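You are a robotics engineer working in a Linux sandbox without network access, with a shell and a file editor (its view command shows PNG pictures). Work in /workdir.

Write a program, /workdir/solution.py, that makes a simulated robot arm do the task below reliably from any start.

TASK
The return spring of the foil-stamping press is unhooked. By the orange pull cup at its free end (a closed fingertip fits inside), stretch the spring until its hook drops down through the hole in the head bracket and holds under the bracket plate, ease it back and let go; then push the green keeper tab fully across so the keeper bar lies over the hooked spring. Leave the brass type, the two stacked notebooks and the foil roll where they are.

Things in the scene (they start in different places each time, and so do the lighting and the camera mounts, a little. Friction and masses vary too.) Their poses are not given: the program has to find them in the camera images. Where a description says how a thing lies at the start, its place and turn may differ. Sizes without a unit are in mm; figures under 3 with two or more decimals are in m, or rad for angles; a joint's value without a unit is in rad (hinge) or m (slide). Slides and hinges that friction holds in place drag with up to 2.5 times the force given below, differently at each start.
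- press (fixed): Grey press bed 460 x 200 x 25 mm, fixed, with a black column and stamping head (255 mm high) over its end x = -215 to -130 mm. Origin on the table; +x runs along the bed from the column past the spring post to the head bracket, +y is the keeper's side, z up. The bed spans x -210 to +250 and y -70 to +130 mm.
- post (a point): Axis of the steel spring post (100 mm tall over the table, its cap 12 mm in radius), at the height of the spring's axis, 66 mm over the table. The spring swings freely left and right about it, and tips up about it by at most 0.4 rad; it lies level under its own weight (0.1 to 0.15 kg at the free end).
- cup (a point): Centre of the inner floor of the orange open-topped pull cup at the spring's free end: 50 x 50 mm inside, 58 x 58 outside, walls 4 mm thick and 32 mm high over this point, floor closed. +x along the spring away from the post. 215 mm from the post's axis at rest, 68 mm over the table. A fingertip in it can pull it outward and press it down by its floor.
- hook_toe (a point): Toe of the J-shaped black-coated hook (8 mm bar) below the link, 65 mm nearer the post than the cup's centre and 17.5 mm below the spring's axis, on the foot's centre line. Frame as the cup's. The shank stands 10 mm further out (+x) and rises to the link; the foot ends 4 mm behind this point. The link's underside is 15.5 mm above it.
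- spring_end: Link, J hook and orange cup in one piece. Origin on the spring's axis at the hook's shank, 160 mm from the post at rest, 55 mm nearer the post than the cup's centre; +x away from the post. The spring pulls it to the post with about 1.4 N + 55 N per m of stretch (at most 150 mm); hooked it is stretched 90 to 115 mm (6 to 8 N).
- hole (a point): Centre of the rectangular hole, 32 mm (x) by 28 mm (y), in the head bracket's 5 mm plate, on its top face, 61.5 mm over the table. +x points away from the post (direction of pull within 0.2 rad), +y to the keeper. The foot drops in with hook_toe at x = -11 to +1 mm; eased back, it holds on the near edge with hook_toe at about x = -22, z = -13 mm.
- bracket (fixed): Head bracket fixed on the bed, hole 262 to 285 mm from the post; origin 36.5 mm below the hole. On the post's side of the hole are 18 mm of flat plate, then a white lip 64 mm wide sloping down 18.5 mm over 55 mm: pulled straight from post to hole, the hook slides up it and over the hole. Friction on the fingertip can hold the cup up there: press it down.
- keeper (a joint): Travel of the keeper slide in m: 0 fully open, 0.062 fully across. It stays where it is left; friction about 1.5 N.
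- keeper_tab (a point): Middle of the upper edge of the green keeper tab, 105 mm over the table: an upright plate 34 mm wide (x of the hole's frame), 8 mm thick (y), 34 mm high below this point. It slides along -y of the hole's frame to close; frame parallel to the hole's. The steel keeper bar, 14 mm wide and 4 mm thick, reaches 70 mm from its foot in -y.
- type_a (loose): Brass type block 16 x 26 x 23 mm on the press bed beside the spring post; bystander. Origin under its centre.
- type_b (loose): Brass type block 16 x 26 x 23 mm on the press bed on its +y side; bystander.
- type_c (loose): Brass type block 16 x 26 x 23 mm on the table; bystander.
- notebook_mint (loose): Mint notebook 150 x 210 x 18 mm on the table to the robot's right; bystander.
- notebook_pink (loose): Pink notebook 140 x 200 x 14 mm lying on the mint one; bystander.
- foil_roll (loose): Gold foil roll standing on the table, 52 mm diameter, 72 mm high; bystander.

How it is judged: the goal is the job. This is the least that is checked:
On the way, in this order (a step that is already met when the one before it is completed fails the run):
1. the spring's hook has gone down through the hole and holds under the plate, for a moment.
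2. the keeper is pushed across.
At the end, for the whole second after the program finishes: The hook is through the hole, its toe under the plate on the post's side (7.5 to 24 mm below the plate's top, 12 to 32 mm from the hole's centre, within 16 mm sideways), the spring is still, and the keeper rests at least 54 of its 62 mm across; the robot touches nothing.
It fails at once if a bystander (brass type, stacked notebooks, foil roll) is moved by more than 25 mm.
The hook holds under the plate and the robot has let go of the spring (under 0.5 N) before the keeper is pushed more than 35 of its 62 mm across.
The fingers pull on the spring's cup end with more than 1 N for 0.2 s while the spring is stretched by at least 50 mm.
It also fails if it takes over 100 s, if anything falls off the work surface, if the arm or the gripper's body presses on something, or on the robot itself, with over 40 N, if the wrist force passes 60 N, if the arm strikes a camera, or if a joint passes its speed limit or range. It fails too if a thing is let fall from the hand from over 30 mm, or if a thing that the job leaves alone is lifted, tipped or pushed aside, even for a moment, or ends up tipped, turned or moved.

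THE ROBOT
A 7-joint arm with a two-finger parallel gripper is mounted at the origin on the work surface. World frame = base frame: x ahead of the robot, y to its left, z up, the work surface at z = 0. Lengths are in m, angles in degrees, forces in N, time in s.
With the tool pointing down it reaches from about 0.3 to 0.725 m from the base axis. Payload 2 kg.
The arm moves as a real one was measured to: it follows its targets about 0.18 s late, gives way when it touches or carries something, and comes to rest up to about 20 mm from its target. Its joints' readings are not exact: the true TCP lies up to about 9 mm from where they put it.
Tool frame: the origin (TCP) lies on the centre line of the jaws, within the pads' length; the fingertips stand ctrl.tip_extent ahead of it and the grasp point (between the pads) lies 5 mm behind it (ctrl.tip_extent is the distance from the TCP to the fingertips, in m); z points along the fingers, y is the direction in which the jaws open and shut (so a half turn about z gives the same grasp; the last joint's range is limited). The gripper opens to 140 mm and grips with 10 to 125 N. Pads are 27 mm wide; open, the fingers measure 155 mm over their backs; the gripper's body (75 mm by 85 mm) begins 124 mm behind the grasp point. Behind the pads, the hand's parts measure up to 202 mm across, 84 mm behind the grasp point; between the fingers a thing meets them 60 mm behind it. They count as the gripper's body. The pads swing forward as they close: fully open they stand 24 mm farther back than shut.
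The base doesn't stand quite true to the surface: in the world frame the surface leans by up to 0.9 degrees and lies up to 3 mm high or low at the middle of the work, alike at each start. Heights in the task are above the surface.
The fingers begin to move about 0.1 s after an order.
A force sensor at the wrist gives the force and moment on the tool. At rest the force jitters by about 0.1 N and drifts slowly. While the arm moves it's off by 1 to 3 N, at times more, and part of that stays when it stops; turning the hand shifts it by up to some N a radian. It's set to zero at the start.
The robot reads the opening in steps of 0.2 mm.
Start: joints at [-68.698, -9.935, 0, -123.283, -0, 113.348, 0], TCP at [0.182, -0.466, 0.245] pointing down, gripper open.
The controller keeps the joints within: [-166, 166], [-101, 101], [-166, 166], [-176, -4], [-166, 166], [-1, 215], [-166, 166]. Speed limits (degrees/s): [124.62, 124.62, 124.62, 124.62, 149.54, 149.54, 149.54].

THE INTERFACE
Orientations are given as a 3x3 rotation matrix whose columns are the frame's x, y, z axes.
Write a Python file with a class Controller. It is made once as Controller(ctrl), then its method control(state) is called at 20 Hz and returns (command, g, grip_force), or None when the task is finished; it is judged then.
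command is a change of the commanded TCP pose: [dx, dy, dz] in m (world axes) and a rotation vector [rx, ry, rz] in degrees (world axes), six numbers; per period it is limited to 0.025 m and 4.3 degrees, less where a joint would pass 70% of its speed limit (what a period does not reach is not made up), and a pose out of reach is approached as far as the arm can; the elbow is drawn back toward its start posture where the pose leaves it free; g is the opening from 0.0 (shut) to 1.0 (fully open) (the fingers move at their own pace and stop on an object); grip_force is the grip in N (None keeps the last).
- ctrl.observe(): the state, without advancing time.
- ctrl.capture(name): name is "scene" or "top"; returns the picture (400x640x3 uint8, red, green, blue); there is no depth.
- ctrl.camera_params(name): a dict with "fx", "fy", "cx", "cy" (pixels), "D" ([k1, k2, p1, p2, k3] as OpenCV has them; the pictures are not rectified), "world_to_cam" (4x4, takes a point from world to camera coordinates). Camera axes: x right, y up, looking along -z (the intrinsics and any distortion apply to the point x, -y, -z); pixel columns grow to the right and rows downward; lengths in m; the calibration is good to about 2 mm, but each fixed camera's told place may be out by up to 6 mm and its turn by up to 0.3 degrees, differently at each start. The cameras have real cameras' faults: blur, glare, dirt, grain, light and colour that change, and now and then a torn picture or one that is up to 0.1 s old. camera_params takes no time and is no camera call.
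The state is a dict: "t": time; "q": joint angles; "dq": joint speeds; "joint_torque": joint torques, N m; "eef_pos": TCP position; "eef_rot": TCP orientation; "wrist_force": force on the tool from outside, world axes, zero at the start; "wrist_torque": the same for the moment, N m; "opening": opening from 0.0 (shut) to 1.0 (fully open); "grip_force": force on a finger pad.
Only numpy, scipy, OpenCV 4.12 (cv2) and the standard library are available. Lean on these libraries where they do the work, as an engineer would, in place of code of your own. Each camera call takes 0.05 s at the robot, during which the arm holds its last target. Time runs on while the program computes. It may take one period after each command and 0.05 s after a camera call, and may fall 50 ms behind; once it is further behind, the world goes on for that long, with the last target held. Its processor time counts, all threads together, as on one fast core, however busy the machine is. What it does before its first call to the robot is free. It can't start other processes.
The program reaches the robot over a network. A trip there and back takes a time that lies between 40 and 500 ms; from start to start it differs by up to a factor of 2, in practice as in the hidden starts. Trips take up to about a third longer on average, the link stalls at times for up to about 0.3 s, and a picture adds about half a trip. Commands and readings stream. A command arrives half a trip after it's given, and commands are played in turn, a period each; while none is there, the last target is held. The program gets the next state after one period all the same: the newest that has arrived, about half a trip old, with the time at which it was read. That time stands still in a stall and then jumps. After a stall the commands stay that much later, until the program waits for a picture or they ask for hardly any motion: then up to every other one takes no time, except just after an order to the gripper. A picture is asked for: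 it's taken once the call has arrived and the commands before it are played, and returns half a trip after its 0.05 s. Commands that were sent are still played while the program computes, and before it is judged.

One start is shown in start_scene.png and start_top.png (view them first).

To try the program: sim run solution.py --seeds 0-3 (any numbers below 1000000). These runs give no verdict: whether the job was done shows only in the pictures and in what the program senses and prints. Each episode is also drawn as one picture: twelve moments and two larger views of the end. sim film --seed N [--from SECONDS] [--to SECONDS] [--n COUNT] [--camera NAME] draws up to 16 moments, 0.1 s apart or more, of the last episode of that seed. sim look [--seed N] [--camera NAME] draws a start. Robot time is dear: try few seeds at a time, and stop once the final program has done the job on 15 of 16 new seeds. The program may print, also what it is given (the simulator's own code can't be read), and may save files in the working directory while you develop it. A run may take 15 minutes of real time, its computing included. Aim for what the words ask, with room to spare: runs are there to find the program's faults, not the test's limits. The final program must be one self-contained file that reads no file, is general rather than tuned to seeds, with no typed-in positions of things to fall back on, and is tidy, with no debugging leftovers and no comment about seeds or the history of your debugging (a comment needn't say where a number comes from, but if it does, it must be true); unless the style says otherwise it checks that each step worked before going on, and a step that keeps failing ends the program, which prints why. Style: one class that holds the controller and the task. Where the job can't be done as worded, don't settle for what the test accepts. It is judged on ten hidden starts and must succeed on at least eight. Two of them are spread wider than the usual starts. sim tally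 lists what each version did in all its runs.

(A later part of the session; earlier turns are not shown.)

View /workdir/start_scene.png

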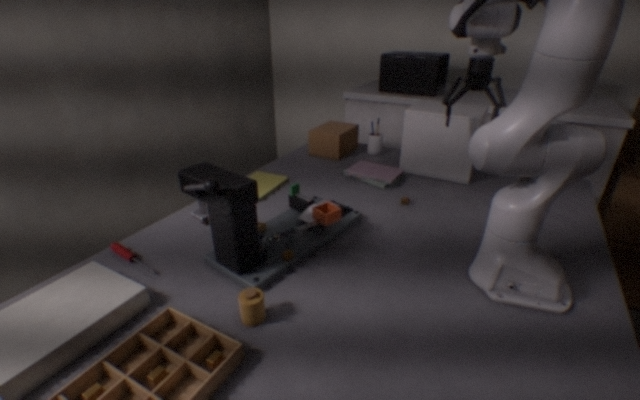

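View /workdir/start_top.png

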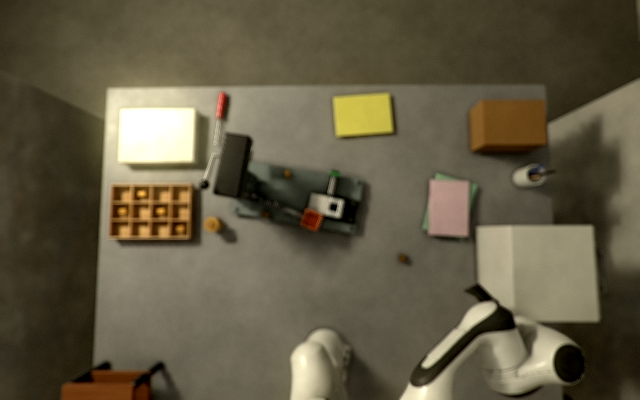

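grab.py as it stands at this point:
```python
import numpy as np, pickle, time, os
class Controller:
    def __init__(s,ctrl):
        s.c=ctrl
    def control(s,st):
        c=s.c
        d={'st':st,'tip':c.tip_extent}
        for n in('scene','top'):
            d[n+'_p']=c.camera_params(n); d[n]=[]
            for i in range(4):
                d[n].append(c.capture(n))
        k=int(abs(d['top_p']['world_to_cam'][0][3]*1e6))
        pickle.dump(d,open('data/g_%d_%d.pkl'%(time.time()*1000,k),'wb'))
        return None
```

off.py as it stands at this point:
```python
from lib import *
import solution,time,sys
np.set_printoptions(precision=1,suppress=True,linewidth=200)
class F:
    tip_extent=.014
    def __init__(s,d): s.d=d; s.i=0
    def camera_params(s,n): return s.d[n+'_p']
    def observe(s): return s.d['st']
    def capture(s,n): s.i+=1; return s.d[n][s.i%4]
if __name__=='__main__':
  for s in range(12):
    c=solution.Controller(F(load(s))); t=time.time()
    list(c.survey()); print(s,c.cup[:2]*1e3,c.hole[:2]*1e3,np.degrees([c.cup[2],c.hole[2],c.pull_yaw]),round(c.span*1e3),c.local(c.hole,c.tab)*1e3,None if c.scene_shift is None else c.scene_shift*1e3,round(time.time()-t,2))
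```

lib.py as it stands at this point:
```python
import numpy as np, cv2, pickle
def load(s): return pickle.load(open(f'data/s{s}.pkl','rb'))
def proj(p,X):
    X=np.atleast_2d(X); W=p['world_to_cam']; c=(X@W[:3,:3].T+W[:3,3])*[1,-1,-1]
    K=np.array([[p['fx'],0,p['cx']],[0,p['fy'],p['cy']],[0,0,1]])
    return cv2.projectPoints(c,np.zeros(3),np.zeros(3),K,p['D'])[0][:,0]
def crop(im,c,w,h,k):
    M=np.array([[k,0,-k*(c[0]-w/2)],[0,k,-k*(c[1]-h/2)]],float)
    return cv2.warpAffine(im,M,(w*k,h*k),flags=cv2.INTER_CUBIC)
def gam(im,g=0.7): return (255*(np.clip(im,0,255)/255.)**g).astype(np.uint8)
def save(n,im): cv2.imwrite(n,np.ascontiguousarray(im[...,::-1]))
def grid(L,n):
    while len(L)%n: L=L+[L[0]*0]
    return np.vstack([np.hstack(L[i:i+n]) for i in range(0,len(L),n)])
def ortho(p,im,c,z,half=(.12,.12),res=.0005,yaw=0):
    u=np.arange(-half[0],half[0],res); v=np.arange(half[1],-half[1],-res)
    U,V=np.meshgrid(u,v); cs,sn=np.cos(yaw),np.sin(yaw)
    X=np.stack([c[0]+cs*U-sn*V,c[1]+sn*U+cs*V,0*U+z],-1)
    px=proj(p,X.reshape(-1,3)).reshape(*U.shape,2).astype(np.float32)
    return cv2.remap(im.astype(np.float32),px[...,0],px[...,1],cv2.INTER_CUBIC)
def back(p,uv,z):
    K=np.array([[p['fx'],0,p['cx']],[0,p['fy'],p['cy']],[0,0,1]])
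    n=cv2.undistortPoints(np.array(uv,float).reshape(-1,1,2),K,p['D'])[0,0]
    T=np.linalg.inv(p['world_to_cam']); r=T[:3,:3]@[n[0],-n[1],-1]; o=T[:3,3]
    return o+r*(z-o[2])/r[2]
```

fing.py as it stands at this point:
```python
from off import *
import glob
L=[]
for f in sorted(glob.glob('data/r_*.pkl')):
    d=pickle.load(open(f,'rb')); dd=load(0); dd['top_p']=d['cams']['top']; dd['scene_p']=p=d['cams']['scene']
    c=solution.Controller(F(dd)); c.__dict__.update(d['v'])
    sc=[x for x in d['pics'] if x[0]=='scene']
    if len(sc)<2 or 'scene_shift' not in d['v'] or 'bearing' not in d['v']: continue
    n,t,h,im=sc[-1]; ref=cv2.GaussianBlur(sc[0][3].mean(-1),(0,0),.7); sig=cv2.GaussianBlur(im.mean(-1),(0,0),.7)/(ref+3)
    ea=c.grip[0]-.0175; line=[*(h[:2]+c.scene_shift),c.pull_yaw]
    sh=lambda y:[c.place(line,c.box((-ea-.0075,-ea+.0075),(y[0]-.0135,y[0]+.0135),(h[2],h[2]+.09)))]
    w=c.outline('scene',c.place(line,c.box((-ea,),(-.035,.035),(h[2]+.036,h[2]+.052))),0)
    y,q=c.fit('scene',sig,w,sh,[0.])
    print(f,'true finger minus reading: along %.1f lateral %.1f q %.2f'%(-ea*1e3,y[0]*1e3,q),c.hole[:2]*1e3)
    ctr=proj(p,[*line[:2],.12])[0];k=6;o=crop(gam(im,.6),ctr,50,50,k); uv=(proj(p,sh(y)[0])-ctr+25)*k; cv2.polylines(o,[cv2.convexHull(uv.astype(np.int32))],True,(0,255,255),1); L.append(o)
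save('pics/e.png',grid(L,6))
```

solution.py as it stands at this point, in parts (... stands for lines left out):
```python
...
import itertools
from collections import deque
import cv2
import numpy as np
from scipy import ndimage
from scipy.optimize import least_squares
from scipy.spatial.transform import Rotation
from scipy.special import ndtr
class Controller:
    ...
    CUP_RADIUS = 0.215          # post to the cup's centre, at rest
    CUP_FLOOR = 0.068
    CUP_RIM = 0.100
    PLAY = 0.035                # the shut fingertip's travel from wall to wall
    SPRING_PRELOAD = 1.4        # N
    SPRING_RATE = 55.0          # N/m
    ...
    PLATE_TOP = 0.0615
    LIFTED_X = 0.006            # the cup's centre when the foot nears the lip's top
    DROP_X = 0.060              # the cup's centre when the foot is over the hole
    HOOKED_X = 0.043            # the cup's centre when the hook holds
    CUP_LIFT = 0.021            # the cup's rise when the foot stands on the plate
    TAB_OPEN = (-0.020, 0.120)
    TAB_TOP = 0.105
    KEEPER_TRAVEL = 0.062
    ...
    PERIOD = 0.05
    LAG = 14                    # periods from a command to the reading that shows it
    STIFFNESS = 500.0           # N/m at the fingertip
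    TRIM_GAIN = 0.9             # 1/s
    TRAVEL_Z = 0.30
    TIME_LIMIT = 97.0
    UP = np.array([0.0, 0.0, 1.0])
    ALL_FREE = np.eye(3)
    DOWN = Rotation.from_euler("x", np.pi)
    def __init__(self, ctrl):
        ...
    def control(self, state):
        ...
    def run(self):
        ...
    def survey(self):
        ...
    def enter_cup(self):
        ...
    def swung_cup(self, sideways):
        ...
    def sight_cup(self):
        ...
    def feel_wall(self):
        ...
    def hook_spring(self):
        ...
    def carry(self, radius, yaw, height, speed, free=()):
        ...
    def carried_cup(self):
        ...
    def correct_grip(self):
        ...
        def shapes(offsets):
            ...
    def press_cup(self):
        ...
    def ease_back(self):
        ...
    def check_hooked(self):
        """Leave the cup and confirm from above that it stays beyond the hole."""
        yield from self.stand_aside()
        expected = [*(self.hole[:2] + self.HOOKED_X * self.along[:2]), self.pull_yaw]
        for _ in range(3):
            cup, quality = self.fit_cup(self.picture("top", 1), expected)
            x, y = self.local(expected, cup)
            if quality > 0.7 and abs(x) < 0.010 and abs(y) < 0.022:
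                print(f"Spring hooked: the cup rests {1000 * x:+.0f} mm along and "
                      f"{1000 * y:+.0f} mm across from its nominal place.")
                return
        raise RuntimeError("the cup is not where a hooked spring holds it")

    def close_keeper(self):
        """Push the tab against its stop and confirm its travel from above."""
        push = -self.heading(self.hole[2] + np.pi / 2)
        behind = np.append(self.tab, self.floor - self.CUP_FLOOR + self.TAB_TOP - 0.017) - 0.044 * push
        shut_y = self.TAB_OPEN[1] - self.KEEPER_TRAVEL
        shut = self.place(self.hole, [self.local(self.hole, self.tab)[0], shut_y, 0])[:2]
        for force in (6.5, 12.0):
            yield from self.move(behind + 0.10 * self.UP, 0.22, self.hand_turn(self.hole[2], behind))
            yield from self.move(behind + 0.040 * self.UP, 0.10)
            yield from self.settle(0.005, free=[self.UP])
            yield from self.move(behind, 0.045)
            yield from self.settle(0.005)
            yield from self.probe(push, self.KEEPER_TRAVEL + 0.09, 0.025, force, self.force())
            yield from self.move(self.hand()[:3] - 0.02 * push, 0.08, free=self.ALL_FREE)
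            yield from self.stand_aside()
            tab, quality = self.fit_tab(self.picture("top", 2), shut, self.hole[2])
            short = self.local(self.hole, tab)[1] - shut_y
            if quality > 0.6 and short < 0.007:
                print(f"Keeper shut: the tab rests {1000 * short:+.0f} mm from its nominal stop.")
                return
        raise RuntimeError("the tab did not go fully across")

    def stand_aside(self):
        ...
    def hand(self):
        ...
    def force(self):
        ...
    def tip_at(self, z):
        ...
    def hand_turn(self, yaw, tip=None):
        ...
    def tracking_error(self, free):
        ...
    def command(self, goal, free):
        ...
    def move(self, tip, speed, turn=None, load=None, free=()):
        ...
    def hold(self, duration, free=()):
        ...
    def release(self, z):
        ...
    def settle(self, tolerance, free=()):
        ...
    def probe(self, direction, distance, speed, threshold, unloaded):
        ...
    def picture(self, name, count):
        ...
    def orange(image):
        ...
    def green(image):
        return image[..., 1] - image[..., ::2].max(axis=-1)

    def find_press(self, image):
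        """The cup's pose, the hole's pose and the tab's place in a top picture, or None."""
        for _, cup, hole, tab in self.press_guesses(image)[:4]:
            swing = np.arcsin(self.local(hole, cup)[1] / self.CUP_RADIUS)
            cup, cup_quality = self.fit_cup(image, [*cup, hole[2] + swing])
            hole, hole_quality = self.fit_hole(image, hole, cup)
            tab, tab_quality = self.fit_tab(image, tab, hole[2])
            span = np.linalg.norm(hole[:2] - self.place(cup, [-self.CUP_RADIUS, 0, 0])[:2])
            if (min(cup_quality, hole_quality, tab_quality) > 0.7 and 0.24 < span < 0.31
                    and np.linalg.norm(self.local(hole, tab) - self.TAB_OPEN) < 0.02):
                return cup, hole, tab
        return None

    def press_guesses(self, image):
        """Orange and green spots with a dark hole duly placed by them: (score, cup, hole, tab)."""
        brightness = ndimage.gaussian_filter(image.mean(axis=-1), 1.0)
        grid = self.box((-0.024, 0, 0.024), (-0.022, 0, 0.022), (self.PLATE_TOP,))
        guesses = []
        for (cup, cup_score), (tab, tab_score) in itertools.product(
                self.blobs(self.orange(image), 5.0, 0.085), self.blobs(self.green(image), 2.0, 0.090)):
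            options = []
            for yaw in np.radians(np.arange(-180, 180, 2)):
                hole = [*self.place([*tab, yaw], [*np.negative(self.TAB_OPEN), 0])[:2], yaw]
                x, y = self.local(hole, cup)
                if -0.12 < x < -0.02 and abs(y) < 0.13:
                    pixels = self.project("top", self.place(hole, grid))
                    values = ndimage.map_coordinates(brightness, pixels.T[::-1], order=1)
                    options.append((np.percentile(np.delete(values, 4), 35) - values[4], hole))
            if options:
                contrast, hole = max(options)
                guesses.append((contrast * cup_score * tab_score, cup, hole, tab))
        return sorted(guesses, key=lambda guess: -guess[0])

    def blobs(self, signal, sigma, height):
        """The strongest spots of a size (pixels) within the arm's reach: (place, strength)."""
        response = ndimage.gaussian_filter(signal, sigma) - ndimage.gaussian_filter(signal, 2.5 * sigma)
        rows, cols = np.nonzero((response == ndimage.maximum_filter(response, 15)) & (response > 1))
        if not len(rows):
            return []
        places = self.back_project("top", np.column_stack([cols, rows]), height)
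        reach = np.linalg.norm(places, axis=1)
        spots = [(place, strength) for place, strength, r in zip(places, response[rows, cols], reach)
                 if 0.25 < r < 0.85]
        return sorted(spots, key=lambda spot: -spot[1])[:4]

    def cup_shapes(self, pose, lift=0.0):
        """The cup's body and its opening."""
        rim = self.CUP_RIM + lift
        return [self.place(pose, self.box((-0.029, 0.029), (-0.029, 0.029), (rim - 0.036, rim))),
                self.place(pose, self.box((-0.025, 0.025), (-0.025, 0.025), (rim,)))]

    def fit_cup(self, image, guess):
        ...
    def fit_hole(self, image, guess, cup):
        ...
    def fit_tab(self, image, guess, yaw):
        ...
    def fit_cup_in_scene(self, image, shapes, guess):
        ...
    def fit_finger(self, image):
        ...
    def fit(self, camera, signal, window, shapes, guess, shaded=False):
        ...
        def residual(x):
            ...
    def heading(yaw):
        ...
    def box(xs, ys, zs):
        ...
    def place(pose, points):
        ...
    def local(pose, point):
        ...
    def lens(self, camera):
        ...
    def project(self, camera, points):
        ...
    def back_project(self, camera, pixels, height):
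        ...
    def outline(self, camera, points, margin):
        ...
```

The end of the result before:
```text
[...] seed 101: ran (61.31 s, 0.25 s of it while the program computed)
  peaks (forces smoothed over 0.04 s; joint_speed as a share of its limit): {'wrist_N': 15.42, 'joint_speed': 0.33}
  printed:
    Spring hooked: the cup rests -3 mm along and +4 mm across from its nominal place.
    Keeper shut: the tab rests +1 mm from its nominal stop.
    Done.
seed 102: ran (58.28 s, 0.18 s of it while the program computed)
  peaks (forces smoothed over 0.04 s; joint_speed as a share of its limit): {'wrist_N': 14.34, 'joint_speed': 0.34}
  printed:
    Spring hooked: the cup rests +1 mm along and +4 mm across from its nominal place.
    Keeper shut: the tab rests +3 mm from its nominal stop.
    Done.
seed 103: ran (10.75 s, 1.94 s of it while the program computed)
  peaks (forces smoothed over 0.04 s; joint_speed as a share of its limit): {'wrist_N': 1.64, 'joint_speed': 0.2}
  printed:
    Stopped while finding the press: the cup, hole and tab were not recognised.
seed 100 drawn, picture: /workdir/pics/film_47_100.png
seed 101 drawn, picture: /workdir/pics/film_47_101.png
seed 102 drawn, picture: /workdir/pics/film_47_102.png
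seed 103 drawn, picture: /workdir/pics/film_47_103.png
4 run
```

```bash
cd /workdir; sim run grab.py --seeds 103 | head -1; mv data/g_* data/s103.pkl; cat > dbg.py <<'E'
from off import *
s=int(sys.argv[1]); c=solution.Controller(F(load(s))); im=c.picture('top',3)
print([(p*1e3,round(v,1)) for p,v in c.blobs(c.orange(im),5,.085)],[(p*1e3,round(v,1)) for p,v in c.blobs(c.green(im),2,.09)])
print([(round(g[0]),g[1]*1e3,np.array(g[2][:2])*1e3,np.degrees(g[2][2])) for g in c.press_guesses(im)])
o=c.fit
def f(*a,**k): r=o(*a,**k); print(np.array(a[4])*1e3,r[0]*1e3,round(r[1],2)); return r
c.fit=f
print(c.find_press(im))
save('pics/e.png',np.hstack([crop(gam(im),(340,190),160,130,6),crop(gam(load(s)['top'][0]),(340,190),160,130,6)]))
E
python3 dbg.py 103
```

View /workdir/pics/e.png

View /workdir/pics/film_47_101.png

```text
seed 103: ran (7.57 s)
[(array([544.4, -54.8]), np.float64(36.0)), (array([561.9, 606.5]), np.float64(26.6)), (array([522.9, 348.8]), np.float64(23.6)), (array([493.1, 679. ]), np.float64(19.4))] [(array([494.8, 584.6]), np.float64(43.7)), (array([435.2, 513.2]), np.float64(39.5)), (array([429.9, 639.1]), np.float64(38.2)), (array([430.8, 705.9]), np.float64(37.2))]
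[(76684, array([561.9, 606.5]), array([435. , 690.5]), np.float64(-160.0)), (65445, array([561.9, 606.5]), array([543.1, 683.6]), np.float64(102.0)), (64429, array([561.9, 606.5]), array([485.7, 623.8]), np.float64(146.0)), (59660, array([493.1, 679. ]), array([422.6, 760.5]), np.float64(174.0)), (55736, array([493.1, 679. ]), array([435. , 690.5]), np.float64(-160.0)), (41515, array([561.9, 606.5]), array([552. , 696.2]), np.float64(76.0)), (30174, array([493.1, 679. ]), array([552. , 696.2]), np.float64(76.0)), (21468, array([522.9, 348.8]), array([531.3, 468.5]), np.float64(8.0)), (16185, array([522.9, 348.8]), array([549.1, 470.5]), np.float64(59.99999999999999)), (14409, array([493.1, 679. ]), array([390.7, 626.4]), np.float64(-168.0))]
[  561.9   606.5 -2187.2] [  548.3   596.3 -2556. ] 0.33
[  435.    690.5 -2792.5] [  432.7   704.4 -3009.7] 0.71
[494.8 584.6] [496.2 585.4] 0.44
[ 561.9  606.5 1769.2] [ 547.7  595.6 2102.6] 0.36
[ 543.1  683.6 1780.2] [ 530.   671.2 1555.6] 0.58
[429.9 639.1] [425.4 644.4] 0.09
[ 561.9  606.5 2416.4] [ 548.5  596.4 2157.4] 0.35
[ 485.7  623.8 2548.2] [ 458.   636.3 5104.3] 0.74
[435.2 513.2] [436.3 508.9] 0.46
[ 493.1  679.  3387. ] [ 497.8  670.  3042.3] 0.32
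[ 422.6  760.5 3036.9] [ 438.   748.6 3239.2] 0.76
[429.9 639.1] [424.2 638.6] 0.79
None
```

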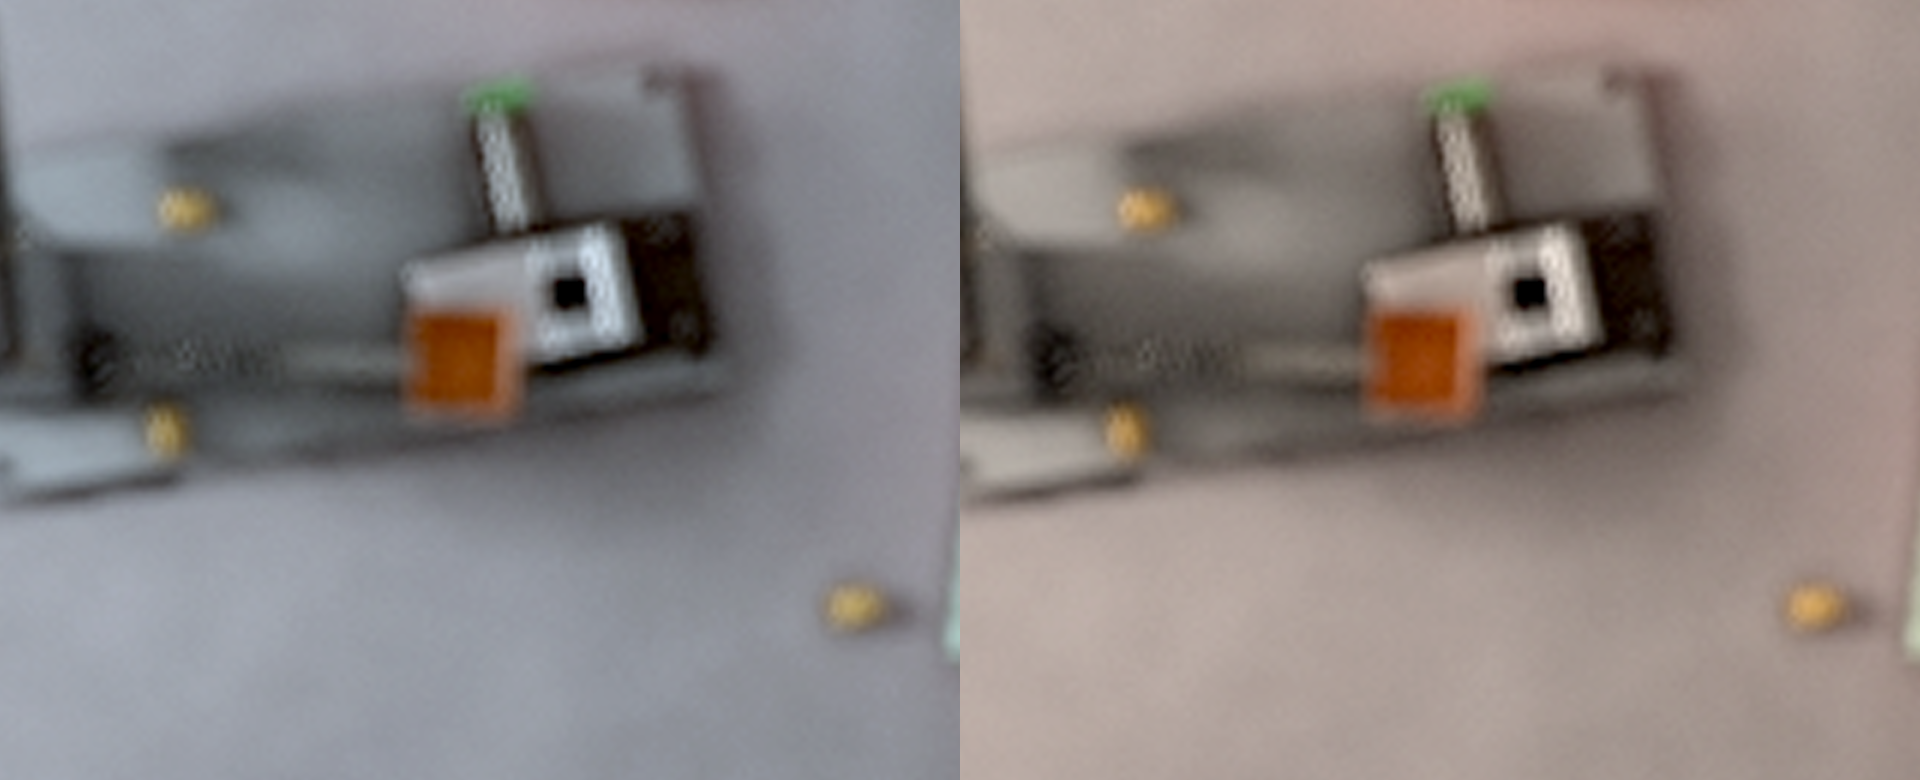

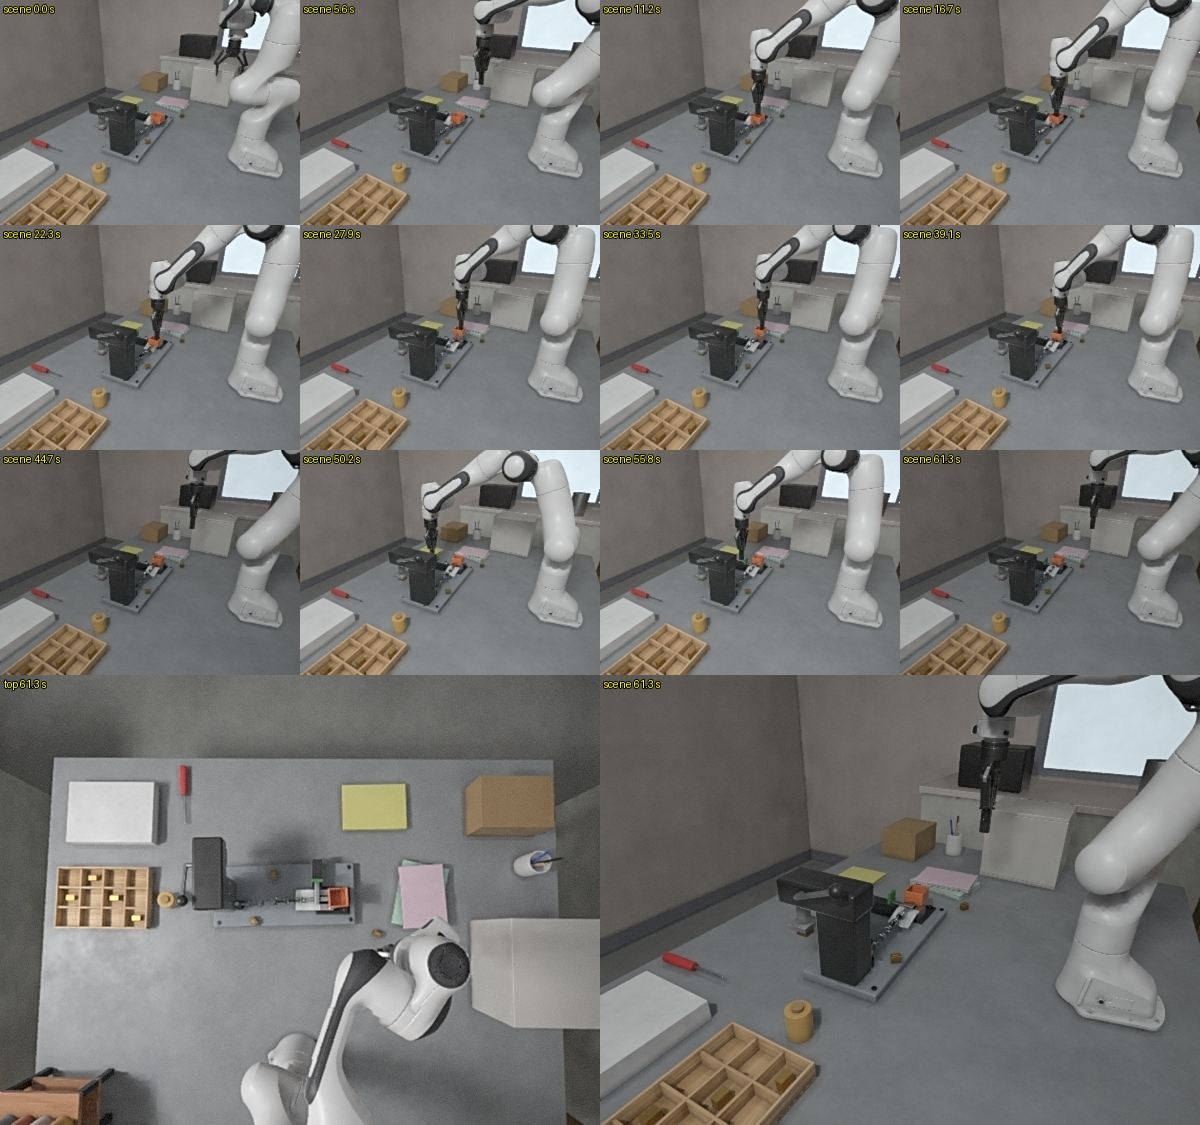

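```bash
cd /workdir; python3 - <<'E'
s=open('solution.py').read()
a=s.index("    def press_guesses"); b=s.index("    def cup_shapes")
s=s[:a]+'''    def press_guesses(self, image):
        """Rough (cup, hole, tab) triples, the most orange cups and greenest tabs first."""
        brightness = ndimage.gaussian_filter(image.mean(axis=-1), 1.0)
        grid = self.box((-0.024, 0, 0.024), (-0.022, 0, 0.022), (self.PLATE_TOP,))
        tabs = self.blobs(self.green(image), 2.0, 0.090)
        for cup in self.blobs(self.orange(image), 5.0, 0.085)[:4]:
            for tab in [tab for tab in tabs if 0.06 < np.linalg.norm(tab - cup) < 0.26][:3]:
                # Turn the bracket about the tab until its hole is a dark spot in a bright ring.
                options = []
                for yaw in np.radians(np.arange(-180, 180, 2)):
                    hole = [*self.place([*tab, yaw], [*np.negative(self.TAB_OPEN), 0])[:2], yaw]
                    x, y = self.local(hole, cup)
                    if -0.12 < x < -0.02 and abs(y) < 0.13:
                        pixels = self.project("top", self.place(hole, grid))
                        values = ndimage.map_coordinates(brightness, pixels.T[::-1], order=1)
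                        options.append((np.percentile(np.delete(values, 4), 35) - values[4], hole))
                if options:
                    yield cup, max(options)[1], tab

    def blobs(self, signal, sigma, height):
        """The places of spots of a size (pixels) within the arm's reach, strongest first."""
        signal = np.maximum(signal, 0)
        response = ndimage.gaussian_filter(signal, sigma) - ndimage.gaussian_filter(signal, 2.5 * sigma)
        rows, cols = np.nonzero((response == ndimage.maximum_filter(response, 15)) & (response > 1))
        if not len(rows):
            return []
        places = self.back_project("top", np.column_stack([cols, rows]), height)
        return [place for place in places[np.argsort(-response[rows, cols])]
                if 0.25 < np.linalg.norm(place) < 0.85]

'''+s[b:]
s=s.replace("for _, cup, hole, tab in self.press_guesses(image)[:4]:","for cup, hole, tab in self.press_guesses(image):")
open('solution.py','w').write(s)
E
cat > stress.py <<'E'
from off import *
import glob
rng=np.random.default_rng(0); I=[]
for f in sorted(glob.glob('data/s*.pkl')): d=pickle.load(open(f,'rb')); I.append((f,d['top_p'],np.median(d['top'],0)))
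seen={round(p['world_to_cam'][0][3],7) for _,p,_ in I}
for f in sorted(glob.glob('data/r_*.pkl')):
    d=pickle.load(open(f,'rb'))
    if round(d['cams']['top']['world_to_cam'][0][3],7) not in seen: I.append((f,d['cams']['top'],d['pics'][0][3].astype(float)))
Y,X=np.mgrid[:400,:640]; bad=0;n=0;E=[]
for f,p,im in I:
    dd=load(0); dd['top_p']=p; c=solution.Controller(F(dd)); Q=[]; o=c.fit
    def ff(*a,**k): r=o(*a,**k); Q.append(r[1]); return r
    c.fit=ff
    def go(im): dd['top']=[im]*4; return c.find_press(c.picture('top',1))
    r=go(im); print(f,len(Q),np.round(np.array(Q)*100),round(1e3*np.linalg.norm(r[1][:2]-c.place(r[0],[-.215,0,0])[:2])),c.local(r[1],r[2])*1e3)
    u=proj(p,[*r[1][:2],.06])[0]
    for k in range(8):
        j=im*rng.uniform(.4,1.4)*rng.uniform(.85,1.15,3); q=u+rng.normal(0,30,2)
        j=j+rng.uniform(0,110)*np.exp(-((X-q[0])**2+(Y-q[1])**2)/2/rng.uniform(15,60)**2)[...,None]
        j=np.clip(cv2.GaussianBlur(j,(0,0),rng.uniform(.3,1.2))+rng.normal(0,rng.uniform(0,6),j.shape),0,255)
        Q.clear(); s=go(j); n+=1
        if s is None: bad+=1; print('   none',np.round(np.array(Q[:3])*100),j[int(u[1])-15:int(u[1])+15,int(u[0])-15:int(u[0])+15].mean().round()); continue
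        e=np.r_[c.local(r[1],s[1])-c.local(r[1],s[0])+c.local(r[1],r[0]),np.linalg.norm(s[2]-r[2])]*1e3;E.append(e)
        if abs(e).max()>5: print('   off',e)
print(bad,n,np.std(E,0))
E
python3 stress.py
```

```text
data/s0.pkl 3 [96. 93. 95.] 282 [-21.9 114.8]
   none [91. 94. 52.] 137.0
   none [90. 94. 63.] 68.0
   none [92. 93. 61.] 112.0
data/s1.pkl 3 [97. 93. 92.] 269 [-18.9 118.7]
   none [95. 92. 64.] 163.0
   none [91. 93. 47.] 65.0
data/s10.pkl 3 [94. 94. 96.] 278 [-23.7 115.7]
data/s103.pkl 3 [97. 85. 94.] 281 [-20.4 115.7]
   none [80. 89. 42.] 75.0
   none [85. 88. 56.] 56.0
   none [77. 86. 29.] 56.0
data/s11.pkl 3 [96. 89. 96.] 267 [-22.6 117.8]
   none [89. 89. 55.] 208.0
   none [93. 91. 65.] 138.0
data/s2.pkl 3 [96. 94. 95.] 277 [-25.6 112.5]
   none [89. 94. 55.] 38.0
   none [91. 93. 68.] 39.0
data/s3.pkl 3 [96. 90. 96.] 262 [-21.  119.5]
   none [] 114.0
   none [89. 90. 62.] 36.0
   none [82. 74. 28.] 54.0
   none [86. 92. 58.] 82.0
   none [86. 91. 58.] 44.0
data/s4.pkl 3 [96. 94. 95.] 277 [-24.5 117. ]
   none [89. 93. 44.] 89.0
data/s5.pkl 3 [97. 95. 95.] 266 [-25.6 112.5]
   none [91. 96. 60.] 112.0
data/s6.pkl 3 [95. 91. 94.] 284 [-20.7 119.2]
   none [88. 89. 62.] 82.0
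data/s7.pkl 3 [94. 95. 96.] 272 [-25.8 117.1]
   none [85. 95. 45.] 65.0
   none [57. 84. 42.] 109.0
   none [83. 95. 54.] 30.0
data/s8.pkl 3 [96. 91. 95.] 281 [-23.4 115.7]
data/s9.pkl 3 [96. 94. 93.] 282 [-26.2 116. ]
   off [1.4 0.5 6. ]
   none [87. 95. 54.] 95.0
   none [90. 95. 66.] 131.0
data/r_1436.pkl 3 [95. 96. 82.] 278 [-26.  113.2]
   none [91. 96. 58.] 68.0
data/r_15513.pkl 3 [97. 93. 95.] 284 [-22.6 117.8]
   none [90. 85. 42.] 186.0
   none [81. 86. 69.] 185.0
   none [97. 95. 59.] 161.0
data/r_26985.pkl 3 [95. 94. 92.] 271 [-27.  113.2]
   none [83. 96. 44.] 113.0
   none [87. 96. 69.] 130.0
data/r_27966.pkl 3 [94. 94. 94.] 268 [-21.7 112.5]
   none [90. 95. 68.] 123.0
   none [90. 96. 67.] 73.0
   none [80. 93. 34.] 40.0
   none [90. 95. 64.] 156.0
data/r_35736.pkl 3 [95. 96. 92.] 279 [-25.3 115.3]
   none [87. 96. 53.] 49.0
   none [88. 96. 54.] 66.0
data/r_39866.pkl 3 [97. 90. 92.] 271 [-21.8 117.8]
   none [86. 89. 70.] 43.0
data/r_6276.pkl 3 [96. 92. 95.] 266 [-21.3 121.1]
   none [91. 95. 64.] 100.0
   none [90. 92. 56.] 89.0
   none [93. 92. 68.] 82.0
   none [84. 92. 38.] 49.0
data/r_9253.pkl 3 [96. 93. 86.] 264 [-23.3 113. ]
   none [93. 93. 68.] 125.0
   none [77. 96. 20.] 91.0
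   none [89. 95. 47.] 77.0
   none [83. 93. 25.] 86.0
data/r_9983.pkl 3 [94. 97. 92.] 275 [-22.5 113.1]
   none [91. 96. 68.] 119.0
   none [90. 97. 52.] 86.0
   none [91. 97. 63.] 121.0
49 176 [1.  0.8 0.7]
```

```bash
cd /workdir; python3 - <<'E'
s=open('solution.py').read()
s=s.replace("""        return image[..., 1] - image[..., ::2].max(axis=-1)""","""        image = cv2.GaussianBlur(image, (0, 0), 1.0)
        return image[..., 1] - image[..., ::2].max(axis=-1)""")
s=s.replace("if (min(cup_quality, hole_quality, tab_quality) > 0.7 and 0.24 < span < 0.31","if (min(cup_quality, hole_quality) > 0.65 and tab_quality > 0.4 and 0.24 < span < 0.31")
s=s.replace("if quality > 0.6 and short","if quality > 0.4 and short").replace("if quality > 0.7 and abs(x)","if quality > 0.65 and abs(x)")
s=s.replace("self.blobs(self.green(image), 2.0, 0.090)","self.blobs(self.green(image), 1.8, 0.090)")
open('solution.py','w').write(s)
E
python3 stress.py | grep -v '^data/.* 3 '; awk 'length>110' solution.py; sim run solution.py --seeds 103 | grep -v drawn; sim run solution.py --seeds 200-203 | grep -v drawn
```

```text
   none [67. 78. 34.] 114.0
   none [82. 74. 52.] 54.0
   none [83. 93. 16.] 109.0
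   off [1.4 0.5 6.7]
   none [] 161.0
4 176 [1.  0.8 0.9]
seed 103: ran (66.52 s, 0.34 s of it while the program computed)
  peaks (forces smoothed over 0.04 s; joint_speed as a share of its limit): {'wrist_N': 15.76, 'joint_speed': 0.31}
  printed:
    Spring hooked: the cup rests +3 mm along and -7 mm across from its nominal place.
    Keeper shut: the tab rests -0 mm from its nominal stop.
    Done.
1 run
seed 200: ran (62.33 s, 0.13 s of it while the program computed)
  peaks (forces smoothed over 0.04 s; joint_speed as a share of its limit): {'wrist_N': 16.07, 'joint_speed': 0.34}
  printed:
    Spring hooked: the cup rests +1 mm along and +8 mm across from its nominal place.
    Keeper shut: the tab rests +0 mm from its nominal stop.
    Done.
seed 201: ran (61.47 s, 0.43 s of it while the program computed)
  peaks (forces smoothed over 0.04 s; joint_speed as a share of its limit): {'wrist_N': 14.89, 'joint_speed': 0.34}
  printed:
    Spring hooked: the cup rests +3 mm along and +6 mm across from its nominal place.
    Keeper shut: the tab rests +2 mm from its nominal stop.
    Done.
seed 202: ran (63.28 s, 0.31 s of it while the program computed)
  peaks (forces smoothed over 0.04 s; joint_speed as a share of its limit): {'wrist_N': 13.81, 'joint_speed': 0.33}
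  printed:
    Spring hooked: the cup rests +3 mm along and +1 mm across from its nominal place.
    Keeper shut: the tab rests +0 mm from its nominal stop.
    Done.
seed 203: ran (62.56 s, 0.32 s of it while the program computed)
  peaks (forces smoothed over 0.04 s; joint_speed as a share of its limit): {'wrist_N': 16.48, 'joint_speed': 0.33}
  printed:
    Spring hooked: the cup rests -0 mm along and +8 mm across from its nominal place.
    Keeper shut: the tab rests +3 mm from its nominal stop.
    Done.
4 run
```

```bash
cd /workdir; sim run solution.py --seeds 204-209 | grep -v -e drawn -e printed
```

```text
seed 204: ran (56.48 s, 0.18 s of it while the program computed)
  peaks (forces smoothed over 0.04 s; joint_speed as a share of its limit): {'wrist_N': 14.97, 'joint_speed': 0.32}
    Spring hooked: the cup rests +0 mm along and +6 mm across from its nominal place.
    Keeper shut: the tab rests +0 mm from its nominal stop.
    Done.
seed 205: ran (61.33 s, 0.38 s of it while the program computed)
  peaks (forces smoothed over 0.04 s; joint_speed as a share of its limit): {'wrist_N': 16.59, 'joint_speed': 0.34}
    Spring hooked: the cup rests -0 mm along and +4 mm across from its nominal place.
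    Keeper shut: the tab rests +1 mm from its nominal stop.
    Done.
seed 206: ran (60.78 s, 0.27 s of it while the program computed)
  peaks (forces smoothed over 0.04 s; joint_speed as a share of its limit): {'wrist_N': 21.14, 'joint_speed': 0.33}
    Spring hooked: the cup rests +2 mm along and +8 mm across from its nominal place.
    Keeper shut: the tab rests +2 mm from its nominal stop.
    Done.
seed 207: ran (60.36 s, 0.12 s of it while the program computed)
  peaks (forces smoothed over 0.04 s; joint_speed as a share of its limit): {'wrist_N': 14.03, 'joint_speed': 0.32}
    Spring hooked: the cup rests +2 mm along and +2 mm across from its nominal place.
    Keeper shut: the tab rests -0 mm from its nominal stop.
    Done.
seed 208: ran (61.23 s, 0.47 s of it while the program computed)
  peaks (forces smoothed over 0.04 s; joint_speed as a share of its limit): {'wrist_N': 15.97, 'joint_speed': 0.31}
    Spring hooked: the cup rests +0 mm along and +9 mm across from its nominal place.
    Keeper shut: the tab rests +1 mm from its nominal stop.
    Done.
seed 209: ran (57.69 s, 0.27 s of it while the program computed)
  peaks (forces smoothed over 0.04 s; joint_speed as a share of its limit): {'wrist_N': 15.34, 'joint_speed': 0.33}
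    Spring hooked: the cup rests -1 mm along and +5 mm across from its nominal place.
    Keeper shut: the tab rests -2 mm from its nominal stop.
    Done.
6 run
```

```bash
cd /workdir; sim run solution.py --seeds 210-215 | grep -v -e printed; sim tally | tail -8
```

```text
seed 210: ran (56.71 s, 0.29 s of it while the program computed)
  peaks (forces smoothed over 0.04 s; joint_speed as a share of its limit): {'wrist_N': 13.98, 'joint_speed': 0.34}
    Spring hooked: the cup rests +0 mm along and +13 mm across from its nominal place.
    Keeper shut: the tab rests +2 mm from its nominal stop.
    Done.
seed 211: ran (64.13 s, 0.15 s of it while the program computed)
  peaks (forces smoothed over 0.04 s; joint_speed as a share of its limit): {'wrist_N': 15.01, 'joint_speed': 0.32}
    Spring hooked: the cup rests +0 mm along and -1 mm across from its nominal place.
    Keeper shut: the tab rests -0 mm from its nominal stop.
    Done.
seed 212: ran (64.43 s, 0.33 s of it while the program computed)
  peaks (forces smoothed over 0.04 s; joint_speed as a share of its limit): {'wrist_N': 15.68, 'joint_speed': 0.31}
    Spring hooked: the cup rests -3 mm along and +5 mm across from its nominal place.
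    Keeper shut: the tab rests +1 mm from its nominal stop.
    Done.
seed 213: ran (64.0 s, 0.28 s of it while the program computed)
  peaks (forces smoothed over 0.04 s; joint_speed as a share of its limit): {'wrist_N': 15.35, 'joint_speed': 0.33}
    Spring hooked: the cup rests +1 mm along and -0 mm across from its nominal place.
    Keeper shut: the tab rests -1 mm from its nominal stop.
    Done.
seed 214: ran (64.23 s, 0.41 s of it while the program computed)
  peaks (forces smoothed over 0.04 s; joint_speed as a share of its limit): {'wrist_N': 15.08, 'joint_speed': 0.31}
    Spring hooked: the cup rests +2 mm along and +2 mm across from its nominal place.
    Keeper shut: the tab rests -0 mm from its nominal stop.
    Done.
seed 215: ran (63.38 s, 0.23 s of it while the program computed)
  peaks (forces smoothed over 0.04 s; joint_speed as a share of its limit): {'wrist_N': 15.34, 'joint_speed': 0.3}
    Spring hooked: the cup rests -1 mm along and +6 mm across from its nominal place.
    Keeper shut: the tab rests +0 mm from its nominal stop.
    Done.
seed 210 drawn, picture: /workdir/pics/film_65_210.png
seed 211 drawn, picture: /workdir/pics/film_65_211.png
seed 212 drawn, picture: /workdir/pics/film_65_212.png
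seed 213 drawn, picture: /workdir/pics/film_65_213.png
seed 214 drawn, picture: /workdir/pics/film_65_214.png
seed 215 drawn, picture: /workdir/pics/film_65_215.png
6 run
version 10, dev.py: 1 runs, on seeds 16; peak wrist force 21 N, highest fall 0 mm, largest shift of a thing to be left alone 0 mm
version 11, dev.py: 1 runs, on seeds 1; peak wrist force 8 N, highest fall 0 mm, largest shift of a thing to be left alone 0 mm
version 12, dev.py: 3 runs, on seeds 1,12; peak wrist force 19 N, highest fall 0 mm, largest shift of a thing to be left alone 0 mm
version 13, dev.py: 1 runs, on seeds 1; peak wrist force 18 N, highest fall 0 mm, largest shift of a thing to be left alone 0 mm
version 14, dev.py: 1 runs, on seeds 17; peak wrist force 19 N, highest fall 0 mm, largest shift of a thing to be left alone 0 mm
version 15, dev.py: 4 runs, on seeds 1,18-20; peak wrist force 25 N, highest fall 0 mm, largest shift of a thing to be left alone 0 mm
version 16, solution.py: 4 runs, on seeds 100-103; peak wrist force 15 N, highest fall 0 mm, largest shift of a thing to be left alone 0 mm
version 17, solution.py as it stands: 17 runs, on seeds 103,200-215; peak wrist force 21 N, highest fall 0 mm, largest shift of a thing to be left alone 0 mm
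```

```bash
cd /workdir; python3 -c "
from lib import *
import glob
L=[]
for s in range(200,216):
    im=cv2.imread(sorted(glob.glob(f'pics/film_*_{s}.png'))[-1])[675:,:600,::-1]
    f=im.astype(float); o=cv2.GaussianBlur(f[...,0]-2*f[...,1]+f[...,2]*.5,(0,0),5)[150:300,250:450]; y,x=np.unravel_index(o.argmax(),o.shape)
    c=crop(np.ascontiguousarray(im),(x+250-30,y+150-12),110,80,4); cv2.putText(c,str(s),(5,20),0,.7,(255,255,0),2); L.append(c)
save('pics/e.png',grid(L,4))"; sim tally | head -12; sed -n '300,$p' solution.py | head -5; python3 -m pyflakes solution.py 2>&1 | head; grep -n -i -E "seed|debug|open\(" solution.py
```

View /workdir/pics/e.png

```text
versions 1-5: 22 runs
version 6, dev.py: 5 runs, on seeds 3,6-9; peak wrist force 17 N, highest fall 0 mm, largest shift of a thing to be left alone 0 mm
version 7, dev.py: 4 runs, on seeds 10-13; peak wrist force 18 N, highest fall 0 mm, largest shift of a thing to be left alone 0 mm
version 8, dev.py: 1 runs, on seeds 14; peak wrist force 14 N, highest fall 0 mm, largest shift of a thing to be left alone 0 mm
version 9, dev.py: 1 runs, on seeds 15; peak wrist force 16 N, highest fall 0 mm, largest shift of a thing to be left alone 0 mm
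version 10, dev.py: 1 runs, on seeds 16; peak wrist force 21 N, highest fall 0 mm, largest shift of a thing to be left alone 0 mm
version 11, dev.py: 1 runs, on seeds 1; peak wrist force 8 N, highest fall 0 mm, largest shift of a thing to be left alone 0 mm
version 12, dev.py: 3 runs, on seeds 1,12; peak wrist force 19 N, highest fall 0 mm, largest shift of a thing to be left alone 0 mm
version 13, dev.py: 1 runs, on seeds 1; peak wrist force 18 N, highest fall 0 mm, largest shift of a thing to be left alone 0 mm
version 14, dev.py: 1 runs, on seeds 17; peak wrist force 19 N, highest fall 0 mm, largest shift of a thing to be left alone 0 mm
version 15, dev.py: 4 runs, on seeds 1,18-20; peak wrist force 25 N, highest fall 0 mm, largest shift of a thing to be left alone 0 mm
version 16, solution.py: 4 runs, on seeds 100-103; peak wrist force 15 N, highest fall 0 mm, largest shift of a thing to be left alone 0 mm
        if tip is not None:
            reach = np.linalg.norm(tip[:2])
            lean = np.clip((reach - 0.67) / 0.35, 0.0, 0.4)
            turn = Rotation.from_rotvec(lean * np.cross(tip, self.UP) / reach) * turn
        return turn.as_rotvec()
```

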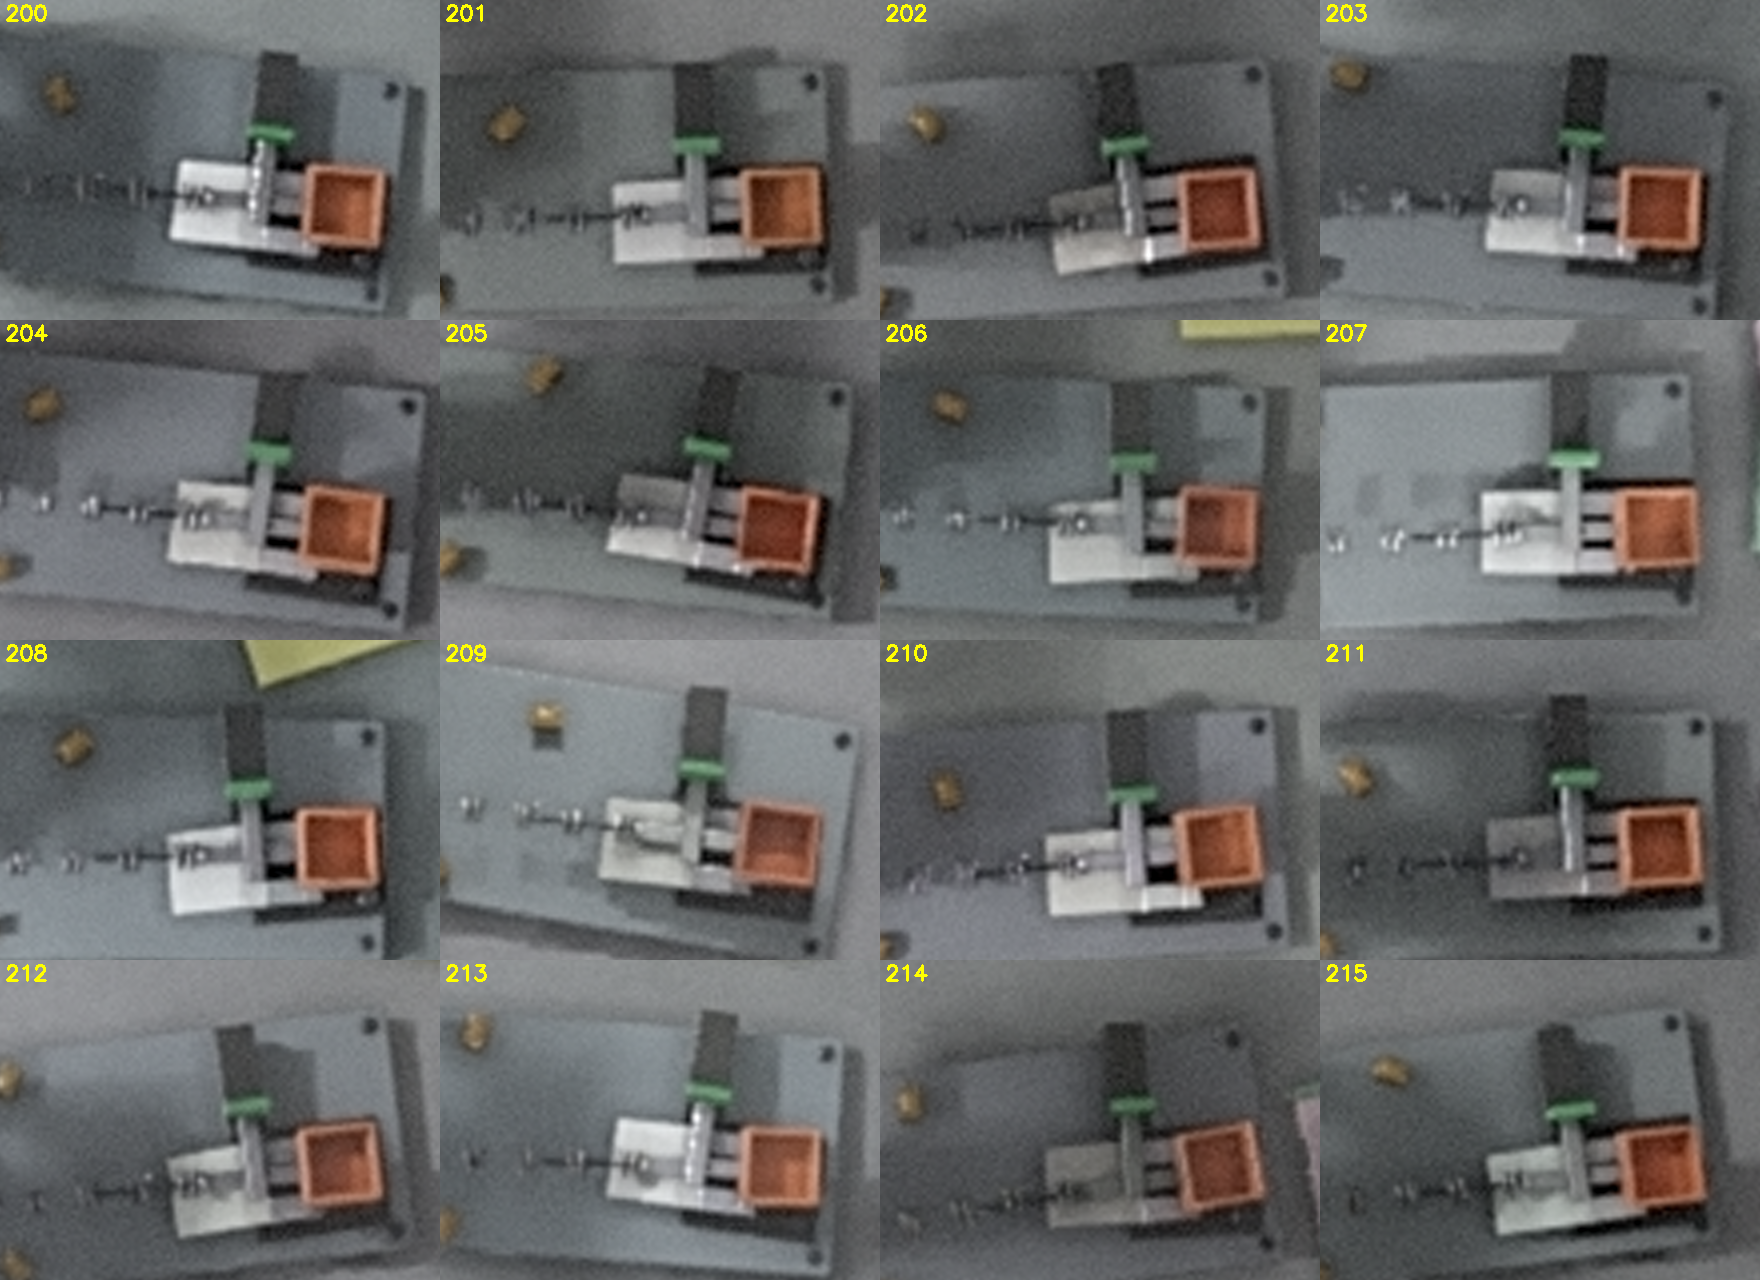

